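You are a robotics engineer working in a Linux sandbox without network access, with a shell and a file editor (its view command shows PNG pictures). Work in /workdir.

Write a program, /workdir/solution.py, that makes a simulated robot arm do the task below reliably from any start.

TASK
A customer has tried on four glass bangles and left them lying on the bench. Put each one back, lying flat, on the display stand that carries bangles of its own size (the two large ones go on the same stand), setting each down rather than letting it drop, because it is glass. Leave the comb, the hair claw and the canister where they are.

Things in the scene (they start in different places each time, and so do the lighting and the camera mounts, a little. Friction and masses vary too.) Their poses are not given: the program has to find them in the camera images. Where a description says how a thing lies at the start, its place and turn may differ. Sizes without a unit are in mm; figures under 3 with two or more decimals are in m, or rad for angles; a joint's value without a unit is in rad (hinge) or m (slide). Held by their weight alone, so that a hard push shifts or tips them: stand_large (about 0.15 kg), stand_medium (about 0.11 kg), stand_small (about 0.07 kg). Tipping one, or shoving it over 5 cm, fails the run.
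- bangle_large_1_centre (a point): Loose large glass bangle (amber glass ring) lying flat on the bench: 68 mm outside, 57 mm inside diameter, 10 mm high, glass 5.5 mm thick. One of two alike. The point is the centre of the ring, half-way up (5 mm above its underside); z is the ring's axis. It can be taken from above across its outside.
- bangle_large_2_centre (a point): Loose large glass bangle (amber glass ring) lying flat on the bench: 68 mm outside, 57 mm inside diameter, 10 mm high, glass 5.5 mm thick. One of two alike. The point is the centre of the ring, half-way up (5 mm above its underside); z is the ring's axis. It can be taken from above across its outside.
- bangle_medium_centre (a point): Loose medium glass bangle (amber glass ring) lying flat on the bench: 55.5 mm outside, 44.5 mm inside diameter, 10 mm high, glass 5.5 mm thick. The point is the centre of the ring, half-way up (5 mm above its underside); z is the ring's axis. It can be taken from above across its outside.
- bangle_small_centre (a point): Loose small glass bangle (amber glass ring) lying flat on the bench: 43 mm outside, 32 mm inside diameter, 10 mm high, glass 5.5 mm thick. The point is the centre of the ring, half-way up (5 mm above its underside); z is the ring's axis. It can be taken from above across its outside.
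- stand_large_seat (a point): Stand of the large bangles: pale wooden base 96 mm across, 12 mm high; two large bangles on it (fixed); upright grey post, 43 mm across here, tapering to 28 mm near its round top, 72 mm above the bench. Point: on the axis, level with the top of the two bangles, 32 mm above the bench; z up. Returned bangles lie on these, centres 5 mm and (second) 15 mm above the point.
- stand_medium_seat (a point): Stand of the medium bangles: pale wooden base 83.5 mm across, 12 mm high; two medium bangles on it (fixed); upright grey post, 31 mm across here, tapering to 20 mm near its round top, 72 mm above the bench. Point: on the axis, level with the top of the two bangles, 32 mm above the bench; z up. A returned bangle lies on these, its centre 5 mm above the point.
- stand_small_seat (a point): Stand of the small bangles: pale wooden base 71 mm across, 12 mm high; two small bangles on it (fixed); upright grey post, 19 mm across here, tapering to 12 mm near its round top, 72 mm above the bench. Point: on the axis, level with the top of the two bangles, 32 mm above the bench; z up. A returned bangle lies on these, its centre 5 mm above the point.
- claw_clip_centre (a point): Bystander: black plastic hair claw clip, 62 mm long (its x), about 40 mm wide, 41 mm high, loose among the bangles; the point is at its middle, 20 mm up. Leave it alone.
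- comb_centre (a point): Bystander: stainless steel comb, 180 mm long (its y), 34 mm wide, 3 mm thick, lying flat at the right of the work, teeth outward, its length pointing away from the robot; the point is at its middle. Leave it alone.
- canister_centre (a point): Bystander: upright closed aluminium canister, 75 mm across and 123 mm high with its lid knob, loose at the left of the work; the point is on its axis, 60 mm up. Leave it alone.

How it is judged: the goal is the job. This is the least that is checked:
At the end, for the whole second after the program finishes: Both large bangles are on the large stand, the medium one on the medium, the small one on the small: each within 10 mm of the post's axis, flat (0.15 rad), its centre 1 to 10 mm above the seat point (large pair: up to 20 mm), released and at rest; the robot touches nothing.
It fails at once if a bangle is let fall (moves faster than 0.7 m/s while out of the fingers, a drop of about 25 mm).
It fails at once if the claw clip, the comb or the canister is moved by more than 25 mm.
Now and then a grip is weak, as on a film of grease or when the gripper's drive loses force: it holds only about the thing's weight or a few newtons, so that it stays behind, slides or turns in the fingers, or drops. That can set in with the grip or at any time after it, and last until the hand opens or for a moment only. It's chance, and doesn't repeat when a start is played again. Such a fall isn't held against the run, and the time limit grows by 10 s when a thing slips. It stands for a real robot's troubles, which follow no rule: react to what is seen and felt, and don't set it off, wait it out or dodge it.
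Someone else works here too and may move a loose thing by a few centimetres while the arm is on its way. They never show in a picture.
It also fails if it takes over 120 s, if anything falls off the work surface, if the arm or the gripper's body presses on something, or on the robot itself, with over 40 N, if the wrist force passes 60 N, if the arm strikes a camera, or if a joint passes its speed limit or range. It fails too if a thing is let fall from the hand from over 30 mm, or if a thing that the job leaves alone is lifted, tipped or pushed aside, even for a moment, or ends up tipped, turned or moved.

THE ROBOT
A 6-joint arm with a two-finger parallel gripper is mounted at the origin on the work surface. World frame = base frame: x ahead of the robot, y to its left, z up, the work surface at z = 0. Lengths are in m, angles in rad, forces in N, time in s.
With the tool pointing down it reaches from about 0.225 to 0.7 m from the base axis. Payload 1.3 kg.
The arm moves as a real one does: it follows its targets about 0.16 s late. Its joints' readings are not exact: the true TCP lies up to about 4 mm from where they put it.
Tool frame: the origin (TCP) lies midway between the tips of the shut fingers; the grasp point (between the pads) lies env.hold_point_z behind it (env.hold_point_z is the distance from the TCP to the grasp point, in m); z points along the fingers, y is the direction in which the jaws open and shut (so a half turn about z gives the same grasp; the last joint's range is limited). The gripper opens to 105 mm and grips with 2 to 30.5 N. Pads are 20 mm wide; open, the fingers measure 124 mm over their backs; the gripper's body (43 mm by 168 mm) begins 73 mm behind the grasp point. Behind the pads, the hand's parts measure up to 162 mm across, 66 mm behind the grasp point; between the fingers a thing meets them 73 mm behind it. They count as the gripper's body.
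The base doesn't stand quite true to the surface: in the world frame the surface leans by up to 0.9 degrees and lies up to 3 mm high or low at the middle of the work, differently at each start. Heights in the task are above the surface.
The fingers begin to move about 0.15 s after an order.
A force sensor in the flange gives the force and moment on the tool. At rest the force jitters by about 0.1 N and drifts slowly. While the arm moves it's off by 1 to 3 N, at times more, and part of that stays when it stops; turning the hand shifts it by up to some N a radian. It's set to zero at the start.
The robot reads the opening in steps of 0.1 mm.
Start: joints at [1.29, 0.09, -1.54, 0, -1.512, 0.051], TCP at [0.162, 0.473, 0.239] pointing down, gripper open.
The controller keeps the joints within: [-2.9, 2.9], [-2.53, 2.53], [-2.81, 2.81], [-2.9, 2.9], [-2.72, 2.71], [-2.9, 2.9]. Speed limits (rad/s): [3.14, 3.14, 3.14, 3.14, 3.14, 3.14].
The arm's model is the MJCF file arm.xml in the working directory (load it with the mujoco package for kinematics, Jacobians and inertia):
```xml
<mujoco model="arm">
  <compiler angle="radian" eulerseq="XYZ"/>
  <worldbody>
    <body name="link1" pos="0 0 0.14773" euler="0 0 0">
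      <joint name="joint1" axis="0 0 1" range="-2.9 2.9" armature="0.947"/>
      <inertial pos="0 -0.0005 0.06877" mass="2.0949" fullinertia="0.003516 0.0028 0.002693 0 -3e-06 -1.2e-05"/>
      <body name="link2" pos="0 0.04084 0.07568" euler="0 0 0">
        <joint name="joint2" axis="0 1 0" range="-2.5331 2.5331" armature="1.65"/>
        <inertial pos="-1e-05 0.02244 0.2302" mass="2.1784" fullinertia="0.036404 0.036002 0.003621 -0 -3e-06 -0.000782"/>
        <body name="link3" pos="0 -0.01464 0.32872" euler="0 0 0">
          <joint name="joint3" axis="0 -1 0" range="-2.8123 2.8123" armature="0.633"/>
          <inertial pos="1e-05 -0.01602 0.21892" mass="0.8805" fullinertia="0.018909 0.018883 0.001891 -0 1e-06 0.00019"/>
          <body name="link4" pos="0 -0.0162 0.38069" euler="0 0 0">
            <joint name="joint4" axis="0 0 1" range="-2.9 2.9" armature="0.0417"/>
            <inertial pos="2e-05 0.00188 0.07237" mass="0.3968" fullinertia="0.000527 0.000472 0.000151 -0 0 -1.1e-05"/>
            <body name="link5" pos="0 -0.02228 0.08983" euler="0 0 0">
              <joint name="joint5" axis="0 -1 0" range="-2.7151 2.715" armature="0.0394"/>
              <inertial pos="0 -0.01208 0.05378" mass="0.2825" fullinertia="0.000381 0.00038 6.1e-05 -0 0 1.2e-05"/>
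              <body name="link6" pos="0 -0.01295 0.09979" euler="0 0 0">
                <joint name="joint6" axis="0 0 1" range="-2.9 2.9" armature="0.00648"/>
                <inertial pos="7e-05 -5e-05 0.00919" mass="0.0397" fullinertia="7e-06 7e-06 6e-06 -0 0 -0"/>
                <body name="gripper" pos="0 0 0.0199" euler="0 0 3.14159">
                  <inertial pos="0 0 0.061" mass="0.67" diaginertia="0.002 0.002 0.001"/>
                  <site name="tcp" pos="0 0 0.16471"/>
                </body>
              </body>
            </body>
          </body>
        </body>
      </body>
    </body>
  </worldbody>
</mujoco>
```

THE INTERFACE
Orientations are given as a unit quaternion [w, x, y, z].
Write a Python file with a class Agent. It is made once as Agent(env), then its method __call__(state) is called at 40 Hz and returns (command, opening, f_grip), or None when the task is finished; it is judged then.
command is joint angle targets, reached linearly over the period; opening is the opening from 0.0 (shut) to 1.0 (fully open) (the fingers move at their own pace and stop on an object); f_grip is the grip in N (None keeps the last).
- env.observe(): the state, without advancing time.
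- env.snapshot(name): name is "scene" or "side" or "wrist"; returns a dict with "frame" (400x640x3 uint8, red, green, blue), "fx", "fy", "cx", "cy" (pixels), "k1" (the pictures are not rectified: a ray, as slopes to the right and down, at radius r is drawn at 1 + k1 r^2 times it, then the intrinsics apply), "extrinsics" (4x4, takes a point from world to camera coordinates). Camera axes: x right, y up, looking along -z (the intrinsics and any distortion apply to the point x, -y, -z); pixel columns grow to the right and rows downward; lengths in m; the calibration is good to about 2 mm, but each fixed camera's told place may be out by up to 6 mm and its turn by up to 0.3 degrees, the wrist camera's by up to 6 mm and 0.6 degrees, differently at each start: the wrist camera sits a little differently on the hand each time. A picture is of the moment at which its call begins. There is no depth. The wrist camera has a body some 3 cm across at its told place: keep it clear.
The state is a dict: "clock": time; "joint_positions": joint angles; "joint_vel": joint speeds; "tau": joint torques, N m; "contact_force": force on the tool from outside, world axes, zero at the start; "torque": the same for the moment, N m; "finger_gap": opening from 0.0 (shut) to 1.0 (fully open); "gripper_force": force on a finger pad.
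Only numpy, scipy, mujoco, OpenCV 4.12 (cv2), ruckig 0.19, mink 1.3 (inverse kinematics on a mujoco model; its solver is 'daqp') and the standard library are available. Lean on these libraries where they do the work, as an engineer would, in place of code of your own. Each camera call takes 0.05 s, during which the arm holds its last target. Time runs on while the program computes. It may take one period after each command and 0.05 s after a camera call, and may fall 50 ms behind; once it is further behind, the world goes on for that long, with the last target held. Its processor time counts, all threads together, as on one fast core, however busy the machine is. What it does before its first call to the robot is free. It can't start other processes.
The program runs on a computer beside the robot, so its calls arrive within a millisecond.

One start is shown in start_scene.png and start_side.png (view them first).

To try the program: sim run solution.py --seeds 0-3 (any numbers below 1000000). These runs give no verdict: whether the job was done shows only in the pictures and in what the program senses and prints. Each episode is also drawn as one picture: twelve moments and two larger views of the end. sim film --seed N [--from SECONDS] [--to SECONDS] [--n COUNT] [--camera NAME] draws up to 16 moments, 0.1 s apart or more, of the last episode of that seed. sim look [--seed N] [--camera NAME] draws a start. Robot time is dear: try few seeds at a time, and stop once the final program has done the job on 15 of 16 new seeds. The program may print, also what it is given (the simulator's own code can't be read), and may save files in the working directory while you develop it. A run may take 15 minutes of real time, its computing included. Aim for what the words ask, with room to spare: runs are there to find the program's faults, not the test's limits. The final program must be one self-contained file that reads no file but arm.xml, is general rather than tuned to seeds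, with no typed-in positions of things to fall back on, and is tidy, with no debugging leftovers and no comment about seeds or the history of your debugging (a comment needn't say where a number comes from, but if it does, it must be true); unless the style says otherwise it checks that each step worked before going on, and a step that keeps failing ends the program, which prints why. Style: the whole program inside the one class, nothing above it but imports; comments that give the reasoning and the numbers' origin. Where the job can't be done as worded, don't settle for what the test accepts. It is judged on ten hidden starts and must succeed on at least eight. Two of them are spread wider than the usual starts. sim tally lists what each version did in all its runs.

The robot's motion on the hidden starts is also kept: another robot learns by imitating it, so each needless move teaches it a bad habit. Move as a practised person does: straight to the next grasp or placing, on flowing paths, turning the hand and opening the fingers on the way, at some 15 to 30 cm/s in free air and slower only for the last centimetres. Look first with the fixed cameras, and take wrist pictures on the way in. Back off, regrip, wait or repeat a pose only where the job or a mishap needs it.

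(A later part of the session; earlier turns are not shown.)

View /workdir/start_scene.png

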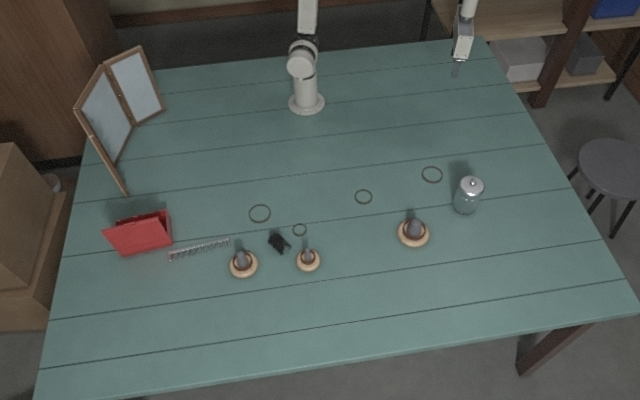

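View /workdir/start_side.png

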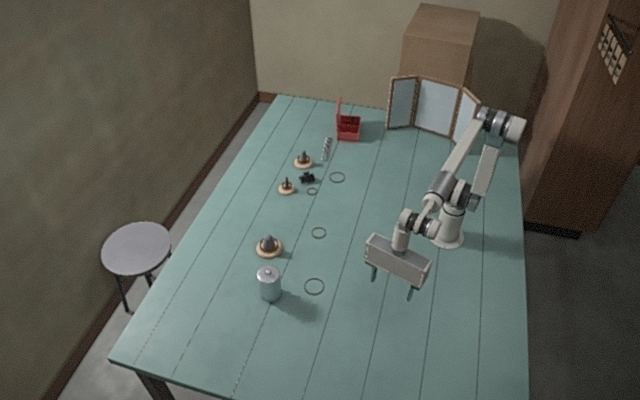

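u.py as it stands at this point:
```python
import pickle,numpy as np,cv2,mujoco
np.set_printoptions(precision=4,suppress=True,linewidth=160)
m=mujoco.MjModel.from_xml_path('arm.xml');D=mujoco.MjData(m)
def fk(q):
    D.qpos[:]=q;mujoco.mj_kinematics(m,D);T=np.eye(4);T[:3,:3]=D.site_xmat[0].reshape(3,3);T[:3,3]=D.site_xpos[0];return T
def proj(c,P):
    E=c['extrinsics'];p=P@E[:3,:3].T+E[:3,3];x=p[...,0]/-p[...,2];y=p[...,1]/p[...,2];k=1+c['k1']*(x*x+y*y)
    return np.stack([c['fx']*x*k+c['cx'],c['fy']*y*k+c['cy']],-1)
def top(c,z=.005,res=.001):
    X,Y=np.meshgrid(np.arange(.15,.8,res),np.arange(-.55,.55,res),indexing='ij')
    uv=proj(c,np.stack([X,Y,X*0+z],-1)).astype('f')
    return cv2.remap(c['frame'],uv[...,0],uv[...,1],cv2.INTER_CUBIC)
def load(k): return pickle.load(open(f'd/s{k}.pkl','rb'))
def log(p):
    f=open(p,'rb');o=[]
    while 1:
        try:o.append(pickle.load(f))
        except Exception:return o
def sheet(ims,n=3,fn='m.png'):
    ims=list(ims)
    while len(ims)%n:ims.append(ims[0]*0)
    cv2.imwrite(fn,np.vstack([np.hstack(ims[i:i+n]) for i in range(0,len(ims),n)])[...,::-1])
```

```bash
cd /workdir; python -c "
from u import *
L=log('d/c1.pkl');I=[l for l in L if l[0]=='im']
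z=lambda i,x,y,w=220:cv2.resize(np.clip(I[i][3]['frame'][y:y+w,x:x+w]*1.4,0,255).astype('u1'),(880,880),interpolation=cv2.INTER_CUBIC)
sheet([z(6,265,125,150),z(14,240,160),z(17,150,25),z(25,240,105)],2)
S=[l for l in L if l[0]=='st']
for i,l in enumerate(S):
  t=l[1]['clock']
  if (i%6==0) or 13.7<t<14.5 or 15.3<t<16 or 23<t<23.7:
    T=fk(l[1]['joint_positions']);print('%.3f'%t,(l[2][:3]*1000).round(1),((T[:3,3]-l[2][:3])*1000).round(1),l[1]['contact_force'].round(1),'%.1f %.1f'%(l[1]['finger_gap']*105,l[1]['gripper_force']))
for l in I: print(l[1],(np.linalg.inv(fk(l[2]['joint_positions']))@np.linalg.inv(l[3]['extrinsics']))[:3,3])
"
```

View /workdir/m.png

```text
0.000 [162.2 472.3 237.2] [-0.  0.  0.] [0. 0. 0.] 105.0 0.0
0.200 [162.9 471.3 236.9] [-0.7  1.1  0.3] [-0.6  0.2 -0.3] 105.0 0.0
0.350 [166.6 466.6 235.4] [-4.2  5.3  0.5] [-0.7  0.1  0.3] 105.0 0.0
0.500 [174.7 455.9 232.1] [-9.1 11.5  2.7] [-0.3  0.3 -0.2] 105.0 0.0
0.650 [188.2 438.4 226.6] [-14.8  19.2   5.6] [-0.4  1.6  0.5] 105.0 0.0
0.800 [207.2 413.6 218.9] [-20.9  27.3   8.4] [-0.2  0.7 -0.7] 105.0 0.0
0.950 [231.4 382.2 209. ] [-26.8  35.3  10.9] [ 0.2 -0.7 -0.7] 105.0 0.0
1.150 [259.9 345.1 197.4] [-23.5  31.    9.7] [ 3.5 -1.3 -0.5] 105.0 0.0
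1.300 [291.5 304.  184.5] [-34.   44.9  14.2] [ 0.8 -0.3 -0.2] 105.0 0.0
1.450 [325.  260.5 170.9] [-38.1  50.6  15.9] [ 3.3 -2.7 -0.6] 105.0 0.0
1.600 [358.6 216.6 157.2] [-38.9  51.8  16.3] [ 4.8 -0.5 -0.2] 105.0 0.0
1.800 [391.  174.5 144. ] [-33.  44.  17.] [ 4.5 -2.8 -0.4] 105.0 0.0
2.000 [420.7 135.9 131.9] [-26.7  32.2  11.2] [ 6.6 -5.1 -0.8] 105.0 0.0
2.150 [446.4 102.4 121.4] [-30.9  36.8  12.6] [ 5.5 -3.7 -0.5] 105.0 0.0
2.350 [467.2  75.3 112.9] [-21.8  24.7   8.9] [ 7.5 -6.7 -1.3] 105.0 0.0
2.500 [482.6  55.4 106.7] [-20.7  23.3   8.7] [ 6.9 -6.6 -1. ] 105.0 0.0
2.700 [492.4  42.5 102.7] [-12.5  13.3   5.3] [ 7.  -6.8 -1.4] 105.0 0.0
2.850 [497.5  36.  100.6] [-7.5  8.7  3.4] [ 7.6 -8.7 -0. ] 105.0 0.0
3.000 [498.9  34.1 100. ] [-2.9  3.3  1.1] [ 7.4 -8.5 -0.5] 105.0 0.0
3.150 [499.  34. 100.] [-0.7  0.7  0.1] [ 7.9 -8.4 -1. ] 105.0 0.0
3.300 [499.  34. 100.] [-0.2  0.3  0. ] [ 7.6 -8.1 -0.3] 105.0 0.0
3.450 [499.  34. 100.] [-0.1  0.2  0. ] [ 7.3 -8.1 -0.1] 105.0 0.0
3.600 [499.  34. 100.] [-0.   0.1  0. ] [ 7.  -7.9 -0.2] 105.0 0.0
3.800 [499.   34.   99.7] [-0.   0.   0.3] [ 7.2 -8.  -0.4] 105.0 0.0
3.950 [499.   34.   98.5] [0.1 0.1 1.4] [ 6.9 -7.6 -0.3] 90.7 0.0
4.100 [499.   34.   95.7] [0.7 0.1 3.5] [ 7.3 -7.6 -0.3] 89.3 0.0
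4.250 [499.   34.   91.4] [1.8 0.3 6.5] [ 8.  -7.6  0.5] 89.2 0.0
4.400 [499.   34.   85.7] [2.9 0.4 9.3] [ 6.2 -5.8 -0.2] 89.2 0.0
4.550 [499.   34.   78.8] [ 2.9  0.4 10.7] [ 7.1 -3.8 -0.7] 89.2 0.0
4.700 [499.   34.   71.3] [ 3.   0.4 11.5] [ 5.2 -4.   0.9] 89.2 0.0
4.850 [499.   34.   63.7] [ 3.   0.4 11.7] [ 4.4 -3.1 -0.6] 89.2 0.0
5.000 [499.   34.   56.5] [ 3.   0.4 11.3] [ 3.  -1.5 -0.3] 89.2 0.0
5.150 [499.   34.   50.3] [ 3.   0.4 10.2] [-1.3 -0.8 -0.6] 89.2 0.0
5.300 [499.   34.   45.5] [3.  0.4 8.6] [ 0.5  0.4 -0.9] 89.2 0.0
5.450 [499.   34.   42.3] [3.  0.4 6.8] [-2.3  0.3  0.4] 89.2 0.0
5.600 [499.   34.   40.5] [3.  0.4 4.9] [-3.4  0.8  0.4] 89.2 0.0
5.750 [499.  34.  40.] [3.  0.4 3.4] [-2.8  0.1  0.6] 89.2 0.0
5.900 [499.  34.  40.] [1.6 0.2 1.5] [-3.3 -0.4  0.3] 89.2 0.0
6.050 [499.  34.  40.] [0.7 0.1 0.6] [-3.5  0.4 -0.1] 89.2 0.0
6.200 [499.  34.  40.] [0.3 0.  0.3] [-3.1  0.7 -0.4] 89.2 0.0
6.350 [499.  34.  40.] [0.1 0.  0.1] [-3.   0.8 -0.3] 89.2 0.0
6.550 [499.  34.  40.] [ 0.1 -0.   0.1] [-3.1  0.5 -0.4] 89.2 0.0
6.700 [499.  34.  40.] [ 0. -0.  0.] [-2.4  1.  -0.2] 89.2 0.0
6.850 [499.  34.  40.] [ 0. -0.  0.] [-2.1  0.6  0. ] 89.2 0.0
7.000 [499.  34.  40.] [ 0. -0.  0.] [-1.7  0.5 -0.3] 89.2 0.0
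7.150 [499.  34.  40.] [ 0. -0.  0.] [0.9 0.  1.4] 89.2 0.0
7.300 [499.  34.  40.] [ 0. -0.  0.] [ 3.3 -2.  -0.7] 89.2 0.0
7.450 [499.  34.  40.] [ 0. -0.  0.] [ 5.6 -2.5 -0.6] 89.2 0.0
7.600 [499.  34.  40.] [ 0. -0.  0.] [ 8.  -6.4 -0.8] 89.2 0.0
7.750 [499.  34.  40.] [ 0. -0.  0.] [  7.1 -10.6   0.4] 89.2 0.0
7.900 [499.  34.  40.] [ 0. -0.  0.] [  7.  -12.7   0.8] 89.2 0.0
8.050 [499.  34.  40.] [ 0. -0.  0.] [  4.7 -15.8  -0.8] 89.2 0.0
8.200 [499.  34.  40.] [ 0. -0.  0.] [  1.7 -17.7   0.7] 89.2 0.0
8.350 [499.  34.  40.] [ 0. -0.  0.] [  0.5 -19.9   0.2] 89.2 0.0
8.500 [499.  34.  40.] [ 0. -0.  0.] [  0.5 -18.5  -0. ] 89.2 0.0
8.650 [499.  34.  40.] [ 0. -0.  0.] [ -0.6 -19.8  -0.2] 89.2 0.0
8.800 [499.  34.  40.] [ 0. -0.  0.] [ -0.4 -19.1  -0.1] 89.2 0.0
8.950 [499.  34.  40.] [ 0. -0.  0.] [ -0.8 -19.    0. ] 89.2 0.0
9.100 [499.  34.  40.] [ 0. -0.  0.] [ -0.7 -19.   -0. ] 89.2 0.0
9.300 [499.  34.  40.] [ 0. -0.  0.] [ -0.7 -19.2   0. ] 89.2 0.0
9.450 [499.  34.  40.] [ 0. -0.  0.] [ -1.  -19.3   0. ] 89.2 0.0
9.600 [499.  34.  40.] [ 0. -0.  0.] [ -0.  -19.8   0.7] 89.2 0.0
9.750 [499.  34.  40.] [ 0. -0.  0.] [  0.4 -19.7  -0.1] 89.2 0.0
9.900 [499.  34.  40.] [ 0. -0.  0.] [  0.7 -18.4   0.3] 89.2 0.0
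10.050 [499.  34.  40.] [ 0. -0.  0.] [  2.6 -16.5  -0. ] 89.2 0.0
10.200 [499.  34.  40.] [ 0. -0.  0.] [  3.3 -16.8  -1.1] 89.2 0.0
10.350 [499.  34.  40.] [ 0. -0.  0.] [  5.2 -16.9  -0.4] 89.2 0.0
10.500 [499.  34.  40.] [ 0. -0.  0.] [  6.5 -14.6   0.8] 89.2 0.0
10.650 [499.  34.  40.] [ 0. -0.  0.] [  8.  -13.3   0.7] 89.2 0.0
10.800 [499.  34.  40.] [ 0. -0.  0.] [  7.2 -11.8   0.1] 89.2 0.0
10.950 [499.  34.  40.] [ 0. -0.  0.] [  8.8 -10.   -0.7] 89.2 0.0
11.100 [499.  34.  40.] [ 0. -0.  0.] [ 7.4 -9.8 -0.7] 89.2 0.0
11.250 [499.  34.  40.] [ 0. -0.  0.] [ 7.2 -8.3 -0.3] 89.2 0.0
11.400 [499.  34.  40.] [ 0. -0.  0.] [ 7.1 -8.1 -0.2] 89.2 0.0
11.550 [499.  34.  40.] [ 0. -0.  0.] [ 7.5 -7.6 -0.5] 89.2 0.0
11.700 [499.  34.  40.] [ 0. -0.  0.] [ 7.4 -7.8 -0.6] 89.2 0.0
11.850 [499.  34.  40.] [ 0. -0.  0.] [ 7.4 -7.8 -0.4] 89.2 0.0
12.050 [499.   34.   35.7] [ 0.1 -0.   4.2] [ 7.4 -7.6 -0.6] 89.2 0.0
12.200 [499.   34.   23.8] [ 0.3  0.  12.4] [ 7.6 -8.   0.6] 89.2 0.0
12.350 [499.   34.   13.8] [ 0.  -0.  11.8] [ 7.6 -7.3  0.3] 89.2 0.0
12.500 [499.  34.  12.] [-0.6 -0.1  3.2] [ 8.5 -7.4 -0.1] 89.2 0.0
12.650 [499.  34.  12.] [-0.3 -0.1  0.1] [ 7.8 -7.6 -0. ] 89.2 0.0
12.800 [499.  34.  12.] [-0. -0.  0.] [ 7.9 -7.3 -0. ] 89.2 0.0
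12.950 [499.  34.  12.] [ 0. -0.  0.] [ 7.8 -7.6 -0.1] 89.2 0.0
13.150 [499.  34.  11.] [ 0. -0.  1.] [ 8.1 -7.7 -0. ] 89.2 0.0
13.300 [499.   34.    9.8] [0.3 0.  1.7] [ 7.6 -8.6 -0.5] 89.2 0.0
13.450 [499.   34.    8.6] [ 0.  -0.   1.4] [ 6.4 -7.3  0.4] 89.2 0.0
13.600 [499.   34.    7.4] [-0.  -0.   1.4] [ 7.2 -8.   0. ] 89.2 0.0
13.725 [499.   34.    6.4] [-0.  -0.   1.4] [ 7.4 -8.2 -0.4] 89.2 0.0
13.750 [499.   34.    6.2] [-0.  -0.   1.4] [ 7.8 -8.1 -0.2] 89.2 0.0
13.775 [499.  34.   6.] [ 0.  -0.   1.4] [ 7.8 -8.1 -0. ] 89.2 0.0
13.800 [499.   34.    5.8] [-0.  -0.   1.4] [ 7.7 -8.3  0.1] 89.2 0.0
13.825 [499.   34.    5.6] [-0.  -0.   1.4] [ 7.5 -8.1 -0.2] 89.2 0.0
13.850 [499.   34.    5.4] [-0.  -0.   1.4] [ 7.5 -7.9  0.3] 89.2 0.0
13.875 [499.   34.    5.2] [ 0.  -0.   1.4] [ 7.3 -7.4  0.3] 89.2 0.0
13.900 [499.  34.   5.] [ 0.  -0.   1.4] [ 7.1 -7.5  0.4] 89.2 0.0
13.925 [499.   34.    4.8] [ 0.  -0.   1.4] [ 7.1 -8.   0.3] 89.2 0.0
13.950 [499.   34.    4.6] [ 0.  -0.   1.4] [ 6.4 -7.6  0.3] 89.2 0.0
13.975 [499.   34.    4.4] [ 0.  -0.   1.4] [ 6.4 -7.6  0.9] 89.2 0.0
14.000 [499.   34.    4.2] [ 0.  -0.   1.4] [ 6.7 -7.4  2.3] 89.2 1.3
14.025 [499.  34.   4.] [ 0.  -0.   1.6] [ 5.9 -7.8  3.6] 89.2 1.9
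14.050 [499.   34.    3.8] [ 0.  -0.   1.8] [ 5.5 -7.6  4.1] 89.2 2.1
14.075 [499.   34.    3.8] [ 0.1 -0.   1.8] [ 5.  -7.9  4.9] 89.2 2.4
14.100 [499.   34.    3.8] [ 0.1 -0.   1.8] [ 4.1 -8.   6.3] 89.2 2.9
14.125 [499.   34.    3.8] [ 0.1 -0.   1.8] [ 3.6 -8.1  7.1] 89.2 3.5
14.150 [499.   34.    3.8] [ 0.1 -0.   1.8] [ 3.1 -8.   8. ] 89.2 3.9
14.175 [499.   34.    3.8] [ 0.1 -0.   1.7] [ 2.8 -8.1  8.5] 89.2 4.2
14.200 [499.   34.    3.8] [ 0.1 -0.   1.8] [ 2.8 -8.3  8.6] 89.2 4.3
14.225 [499.   34.    3.8] [ 0.1 -0.   1.8] [ 2.5 -8.2  8.9] 89.2 4.4
14.250 [499.   34.    3.8] [ 0.1 -0.   1.8] [ 2.3 -8.3  9.1] 89.2 4.4
14.275 [499.   34.    3.8] [0.1 0.  1.7] [ 2.2 -8.4  9.1] 89.2 4.5
14.300 [499.   34.    3.8] [0.1 0.  1.8] [ 2.2 -8.3  9.2] 89.2 4.5
14.325 [499.   34.    3.8] [ 0.1 -0.   1.8] [ 2.2 -8.4  9.1] 89.2 4.5
14.350 [499.   34.    3.8] [0.1 0.  1.7] [ 2.  -8.5  9.3] 89.2 4.5
14.375 [499.   34.    3.8] [0.1 0.  1.8] [ 2.  -8.4  9.4] 89.2 4.6
14.400 [499.   34.    3.8] [ 0.1 -0.   1.8] [ 2.1 -8.5  9.2] 89.2 4.6
14.425 [499.   34.    3.8] [ 0.1 -0.   1.7] [ 2.  -8.5  9.2] 89.2 4.6
14.450 [499.   34.    3.8] [0.1 0.  1.7] [ 1.9 -8.5  9.4] 89.2 4.6
14.475 [499.   34.    3.8] [ 0.1 -0.   1.7] [ 2.  -8.5  9.4] 89.2 4.6
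14.550 [499.   34.    3.9] [ 0.1 -0.   1.7] [ 1.9 -8.5  9.4] 89.2 4.6
14.700 [499.   34.    5.7] [ 0.1 -0.  -0.1] [ 2.  -8.6  9.5] 89.2 4.6
14.850 [499.   34.    7.5] [ 0.1 -0.  -1.9] [ 3.3 -8.5  7.9] 89.2 3.9
15.000 [499.   34.    7.5] [ 0.1 -0.  -2. ] [ 6.9 -8.   4.5] 89.2 2.3
15.150 [499.   34.    7.5] [-0.  -0.  -1.9] [ 8.8 -7.6  2.5] 89.2 1.2
15.300 [499.   34.    7.5] [-0.4 -0.1 -1.9] [ 9.7 -7.9  2.7] 89.2 1.3
15.325 [499.   34.    7.5] [-0.6 -0.1 -1.9] [ 9.  -7.7  2.2] 89.2 1.1
15.400 [499.   34.    7.5] [-1.1 -0.1 -1.9] [ 7.8 -8.2  0.4] 89.2 0.3
15.425 [499.   34.    7.5] [-1.2 -0.2 -1.8] [ 7.8 -8.2  0.2] 89.2 0.2
15.450 [499.   34.    7.5] [-1.2 -0.2 -1.8] [ 7.5 -7.9 -0.2] 89.2 0.0
15.475 [499.   34.    7.5] [-1.3 -0.2 -1.8] [ 7.  -8.3 -0.5] 89.2 0.0
15.500 [499.   34.    7.5] [-1.2 -0.2 -1.7] [ 7.2 -8.4 -0.3] 89.2 0.0
15.525 [499.   34.    7.5] [-1.2 -0.2 -1.6] [ 7.1 -8.4 -0.6] 89.2 0.0
15.550 [499.   34.    7.5] [-1.2 -0.1 -1.5] [ 7.1 -8.8 -0.8] 87.6 0.0
15.575 [499.   34.    7.5] [-1.1 -0.1 -1.4] [ 7.4 -8.8 -0.2] 84.3 0.0
15.600 [499.   34.    7.5] [-1.  -0.1 -1.3] [ 7.6 -8.8 -0.4] 80.0 0.0
15.625 [499.   34.    7.5] [-1.  -0.1 -1.2] [ 8.2 -8.1 -0.5] 75.1 0.0
15.650 [499.   34.    7.5] [-1.  -0.1 -1.1] [ 8.3 -8.2 -0.9] 69.9 0.0
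15.675 [499.   34.    7.5] [-0.9 -0.1 -1. ] [ 8.5 -7.8 -0.9] 67.3 10.0
15.700 [499.   34.    7.5] [-0.9 -0.1 -0.9] [ 8.1 -7.8 -0.8] 67.1 10.0
15.725 [499.   34.    7.5] [-0.9 -0.1 -0.8] [ 8.5 -8.  -0.8] 67.1 10.0
15.750 [499.   34.    7.5] [-0.9 -0.1 -0.8] [ 8.4 -8.  -1. ] 67.1 10.0
15.775 [499.   34.    7.5] [-0.8 -0.1 -0.7] [ 8.1 -7.8 -1.2] 67.1 10.0
15.800 [499.   34.    7.5] [-0.8 -0.1 -0.7] [ 8.1 -7.7 -1.2] 67.1 10.0
15.825 [499.   34.    7.5] [-0.8 -0.1 -0.7] [ 7.9 -7.9 -1.2] 67.1 10.0
15.850 [499.   34.    7.5] [-0.8 -0.1 -0.6] [ 7.7 -7.8 -0.9] 67.1 10.0
15.875 [499.   34.    7.5] [-0.8 -0.1 -0.6] [ 7.8 -7.8 -0.8] 67.1 10.0
15.900 [499.   34.    7.5] [-0.7 -0.1 -0.5] [ 7.8 -7.7 -1.1] 67.1 10.0
15.925 [499.   34.    7.5] [-0.7 -0.1 -0.5] [ 7.8 -7.5 -1.3] 67.1 10.0
15.950 [499.   34.    7.5] [-0.7 -0.1 -0.5] [ 7.8 -7.4 -1. ] 67.1 10.0
15.975 [499.   34.    7.5] [-0.7 -0.1 -0.5] [ 7.7 -7.3 -1. ] 67.1 10.0
16.100 [499.   34.    7.5] [-0.7 -0.1 -0.4] [ 8.  -7.4 -0.8] 67.1 10.0
16.250 [499.   34.    7.5] [-0.7 -0.1 -0.4] [ 7.7 -7.5 -1. ] 67.1 10.0
16.400 [499.   34.    7.5] [-0.7 -0.1 -0.4] [ 7.5 -7.5 -1. ] 67.1 10.0
16.550 [499.   34.    7.5] [-0.7 -0.1 -0.4] [ 7.6 -7.3 -0.9] 67.1 10.0
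16.750 [499.   34.   10.8] [-0.7 -0.1 -3.6] [ 7.5 -7.3 -1. ] 67.1 10.0
16.900 [499.  34.  27.] [ -1.4  -0.2 -17.1] [ 8.8 -8.3 -1.3] 67.1 10.0
17.050 [499.   34.   53.8] [ -1.   -0.1 -29.7] [ 8.2 -8.1 -0.7] 67.1 10.0
17.200 [499.   34.   80.6] [ -0.1  -0.1 -31.2] [ 7.7 -8.8 -1.5] 67.1 10.0
17.350 [499.   34.   96.7] [  0.5   0.  -20.4] [ 7.7 -8.3 -0.8] 67.1 10.0
17.500 [499.  34. 100.] [ 0.8  0.1 -5.7] [ 7.5 -8.3 -1.1] 67.1 10.0
17.650 [499.  34. 100.] [ 0.2 -0.  -0.7] [ 7.1 -8.1 -2.2] 67.1 10.0
17.800 [499.  34. 100.] [-0.4 -0.1 -0.5] [ 6.9 -7.2 -1.3] 67.1 10.0
18.000 [499.8  35.4 100. ] [-1.  -1.5 -0.3] [ 7.2 -7.4 -0.7] 67.1 10.0
18.150 [504.5  43.9 100. ] [-4.5 -9.6  1. ] [ 7.3 -8.2 -1.4] 67.1 10.0
18.300 [514.6  62.3 100. ] [ -9.6 -20.6   3.3] [ 8.5 -9.1  0. ] 67.1 10.0
18.450 [529.8  89.9 100. ] [-16.  -30.9   1.9] [ 6.7 -7.9 -0.4] 67.1 10.0
18.650 [548.5 123.6 100. ] [-16.2 -31.    1.5] [ 6.8 -6.6 -1.2] 67.1 10.0
18.800 [568. 159. 100.] [-21.5 -40.3   1.5] [ 6.5 -6.2  0.3] 67.1 10.0
19.000 [585.7 191.2 100. ] [-17.8 -33.3   1.4] [ 6.2 -8.2 -0.8] 67.1 10.0
19.200 [599.4 216.  100. ] [-10.8 -20.9   1.7] [ 6.8 -5.2  0.8] 67.1 10.0
19.350 [607.7 231.  100. ] [ -9.4 -17.5   1.2] [ 6.3 -6.6 -2.5] 67.1 10.0
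19.500 [610.8 236.5 100. ] [-4.2 -8.   1.1] [ 7.  -5.  -0.8] 67.1 10.0
19.650 [611. 237. 100.] [-0.8 -1.4  0.5] [ 6.6 -4.5  0.2] 67.1 10.0
19.800 [611. 237. 100.] [-0.2 -0.3  0.1] [ 6.5 -5.2 -0.1] 67.1 10.0
19.950 [611. 237. 100.] [-0.  -0.2  0.1] [ 6.3 -5.5 -0. ] 67.1 10.0
20.150 [611.  237.   98.8] [ 0.  -0.2  1.2] [ 6.7 -5.3  0.1] 67.1 10.0
20.300 [611. 237.  90.] [ 0.1 -0.1  9.4] [ 6.3 -5.2  0.1] 67.1 10.0
20.450 [611.  237.   81.2] [ 1.9  0.9 13. ] [ 6.7 -4.7 -0.6] 67.1 10.0
20.600 [611. 237.  80.] [0.4 0.2 3.5] [ 7.4 -5.  -0.5] 67.1 10.0
20.750 [611. 237.  80.] [0.1 0.1 0.4] [ 6.9 -4.9 -0.2] 67.1 10.0
20.900 [611. 237.  80.] [0.2 0.1 0.2] [ 6.7 -5.  -0.3] 67.1 10.0
21.100 [611.  237.   79.5] [0.  0.1 0.5] [ 6.6 -4.9  0. ] 67.1 10.0
21.250 [611.  237.   74.6] [0.1 0.1 5.1] [ 6.8 -5.   0.3] 67.1 10.0
21.400 [611. 237.  65.] [ 0.3  0.2 10.7] [ 7.2 -4.5 -0.1] 67.1 10.0
21.550 [611.  237.   55.4] [ 0.   0.1 11.2] [ 6.4 -4.6 -0.4] 67.1 10.0
21.700 [611.  237.   50.5] [-0.3 -0.   6.3] [ 6.3 -5.5 -0.4] 67.1 10.0
21.850 [611. 237.  50.] [-0.3 -0.   1.1] [ 7.4 -5.1  0.3] 67.1 10.0
22.000 [611. 237.  50.] [-0.   0.1  0.2] [ 6.3 -5.1  0.2] 67.1 10.0
22.150 [611. 237.  50.] [0.1 0.1 0.2] [ 6.2 -5.  -0.1] 67.1 10.0
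22.350 [611.  237.   48.8] [0.1 0.1 1.4] [ 6.4 -4.9 -0.1] 67.1 10.0
22.500 [611. 237.  47.] [0.1 0.1 2.2] [ 6.7 -5.1 -0.1] 67.1 10.0
22.650 [611.  237.   45.2] [-0.1  0.1  2. ] [ 6.5 -5.6 -0.5] 67.1 10.0
22.800 [611.  237.   43.4] [-0.1  0.1  2. ] [ 7.1 -4.5 -0.6] 67.1 10.0
22.950 [611.  237.   41.6] [-0.1  0.   2.1] [ 6.6 -5.3 -0. ] 67.1 10.0
23.025 [611.  237.   40.7] [-0.1  0.1  2.1] [ 6.4 -6.   0.1] 67.1 10.0
23.050 [611.  237.   40.4] [-0.1  0.   2.1] [ 6.1 -6.4  0.5] 67.1 10.0
23.075 [611.  237.   40.1] [-0.1  0.1  2.1] [ 6.6 -6.7  0.4] 67.1 10.0
23.100 [611.  237.   39.8] [-0.1  0.1  2.1] [ 6.6 -6.   0.2] 67.1 10.0
23.125 [611.  237.   39.5] [-0.1  0.1  2.1] [ 6.4 -6.1  0.4] 67.1 10.0
23.150 [611.  237.   39.2] [-0.1  0.1  2.1] [ 6.8 -5.7 -0.5] 67.1 10.0
23.175 [611.  237.   38.9] [-0.   0.1  2.1] [ 6.1 -5.5 -0.8] 67.1 10.0
23.200 [611.  237.   38.6] [-0.   0.1  2.1] [ 5.6 -5.2 -0.2] 67.1 10.0
23.225 [611.  237.   38.3] [0.  0.1 2.3] [ 5.4 -5.2  1.7] 67.1 10.0
23.250 [611. 237.  38.] [0.1 0.1 2.6] [ 5.6 -5.9  2.6] 67.3 10.0
23.275 [611.  237.   37.7] [0.3 0.2 2.9] [ 5.4 -5.5  2.3] 67.3 10.0
23.300 [611.  237.   37.7] [0.4 0.2 2.9] [ 5.7 -5.5  3.2] 67.3 10.0
23.325 [611.  237.   37.7] [0.6 0.3 2.8] [ 5.6 -5.7  3.6] 67.3 10.0
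23.350 [611.  237.   37.7] [0.7 0.4 2.8] [ 5.7 -5.7  4.3] 67.3 10.0
23.375 [611.  237.   37.7] [0.8 0.4 2.8] [ 5.3 -5.8  4.9] 67.3 10.0
23.400 [611.  237.   37.7] [0.9 0.4 2.8] [ 5.3 -6.1  5.5] 67.3 10.0
23.425 [611.  237.   37.7] [1.  0.5 2.8] [ 5.4 -6.1  5.9] 67.3 10.0
23.450 [611.  237.   37.7] [1.1 0.5 2.8] [ 5.  -6.   6.1] 67.3 10.0
23.475 [611.  237.   37.7] [1.1 0.5 2.8] [ 5.2 -6.2  6.1] 67.3 10.0
23.500 [611.  237.   37.7] [1.2 0.5 2.8] [ 5.2 -5.9  6.1] 67.3 10.0
23.525 [611.  237.   37.7] [1.2 0.6 2.8] [ 5.1 -5.9  6.2] 67.3 10.0
23.550 [611.  237.   37.7] [1.2 0.6 2.8] [ 5.2 -6.   6.3] 67.3 10.0
23.575 [611.  237.   37.7] [1.2 0.6 2.8] [ 5.2 -6.2  6.1] 67.3 10.0
23.600 [611.  237.   37.7] [1.2 0.6 2.8] [ 5.3 -6.1  6.1] 67.3 10.0
23.625 [611.  237.   37.7] [1.2 0.6 2.8] [ 5.2 -6.4  5.9] 67.3 10.0
23.650 [611.  237.   37.7] [1.2 0.6 2.8] [ 5.  -6.5  6.1] 67.3 10.0
23.675 [611.  237.   37.7] [1.2 0.6 2.8] [ 5.  -6.4  6.2] 67.3 10.0
23.700 [611.  237.   37.7] [1.2 0.6 2.8] [ 5.1 -6.3  6.3] 67.3 10.0
23.900 [611.  237.   37.7] [1.3 0.6 2.8] [ 5.2 -6.3  6.1] 67.3 10.0
24.050 [611.  237.   37.7] [-0.4 -0.1 -0.9] [ 7.1 -4.9 -1.3] 82.4 0.0
24.200 [611.  237.   37.7] [-0.6 -0.1 -1.3] [ 7.5 -5.5 -0.6] 83.9 0.0
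24.350 [611.  237.   37.7] [-0.6 -0.1 -1.3] [ 7.7 -5.5 -0.6] 84.0 0.0
24.500 [611.  237.   37.7] [-0.6 -0.2 -1.3] [ 7.4 -5.7 -0.5] 84.0 0.0
24.700 [611. 237.  39.] [-0.6 -0.1 -2.7] [ 7.4 -5.5 -0.7] 84.0 0.0
24.850 [611.  237.   48.3] [ -1.2  -0.4 -11.9] [ 7.3 -5.8 -0.6] 84.0 0.0
25.000 [611.  237.   65.6] [ -3.9  -1.6 -26.1] [ 6.6 -5.9 -1.7] 84.0 0.0
25.200 [611.  237.   84.3] [ -0.6  -0.1 -18.9] [ 6.3 -5.3  0.3] 84.0 0.0
25.400 [611.  237.   96.7] [ -0.1   0.1 -10.7] [ 6.8 -5.4 -0.1] 84.0 0.0
25.550 [611. 237. 100.] [ 0.1  0.1 -4.7] [ 6.5 -5.8 -0.5] 84.0 0.0
25.700 [611. 237. 100.] [ 0.   0.1 -0.7] [ 6.5 -5.6  0.3] 84.0 0.0
25.850 [611. 237. 100.] [-0.2  0.  -0.4] [ 6.5 -5.2  0.2] 84.0 0.0
start [ 0.0814 -0.0114 -0.1448]
mv [ 0.0815 -0.0114 -0.1448]
mv [ 0.0814 -0.0114 -0.1448]
mv [ 0.0814 -0.0114 -0.1448]
mv [ 0.0814 -0.0114 -0.1448]
mv [ 0.0814 -0.0114 -0.1448]
h100 [ 0.0815 -0.0114 -0.1448]
yaw [ 0.0814 -0.0113 -0.1448]
yaw [ 0.0815 -0.0114 -0.1448]
yaw [ 0.0815 -0.0114 -0.1448]
h12 [ 0.0815 -0.0114 -0.1448]
touch [ 0.0815 -0.0114 -0.1448]
pre [ 0.0815 -0.0114 -0.1448]
held [ 0.0815 -0.0114 -0.1448]
lift [ 0.0814 -0.0113 -0.1448]
mv [ 0.0815 -0.0114 -0.1448]
mv [ 0.0815 -0.0114 -0.1448]
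mv [ 0.0815 -0.0113 -0.1448]
over [ 0.0815 -0.0114 -0.1448]
over [ 0.0815 -0.0114 -0.1448]
in [ 0.0814 -0.0114 -0.1448]
seat [ 0.0815 -0.0114 -0.1448]
open [ 0.0815 -0.0113 -0.1448]
mv [ 0.0815 -0.0114 -0.1448]
mv [ 0.0815 -0.0114 -0.1448]
after [ 0.0814 -0.0114 -0.1448]
```

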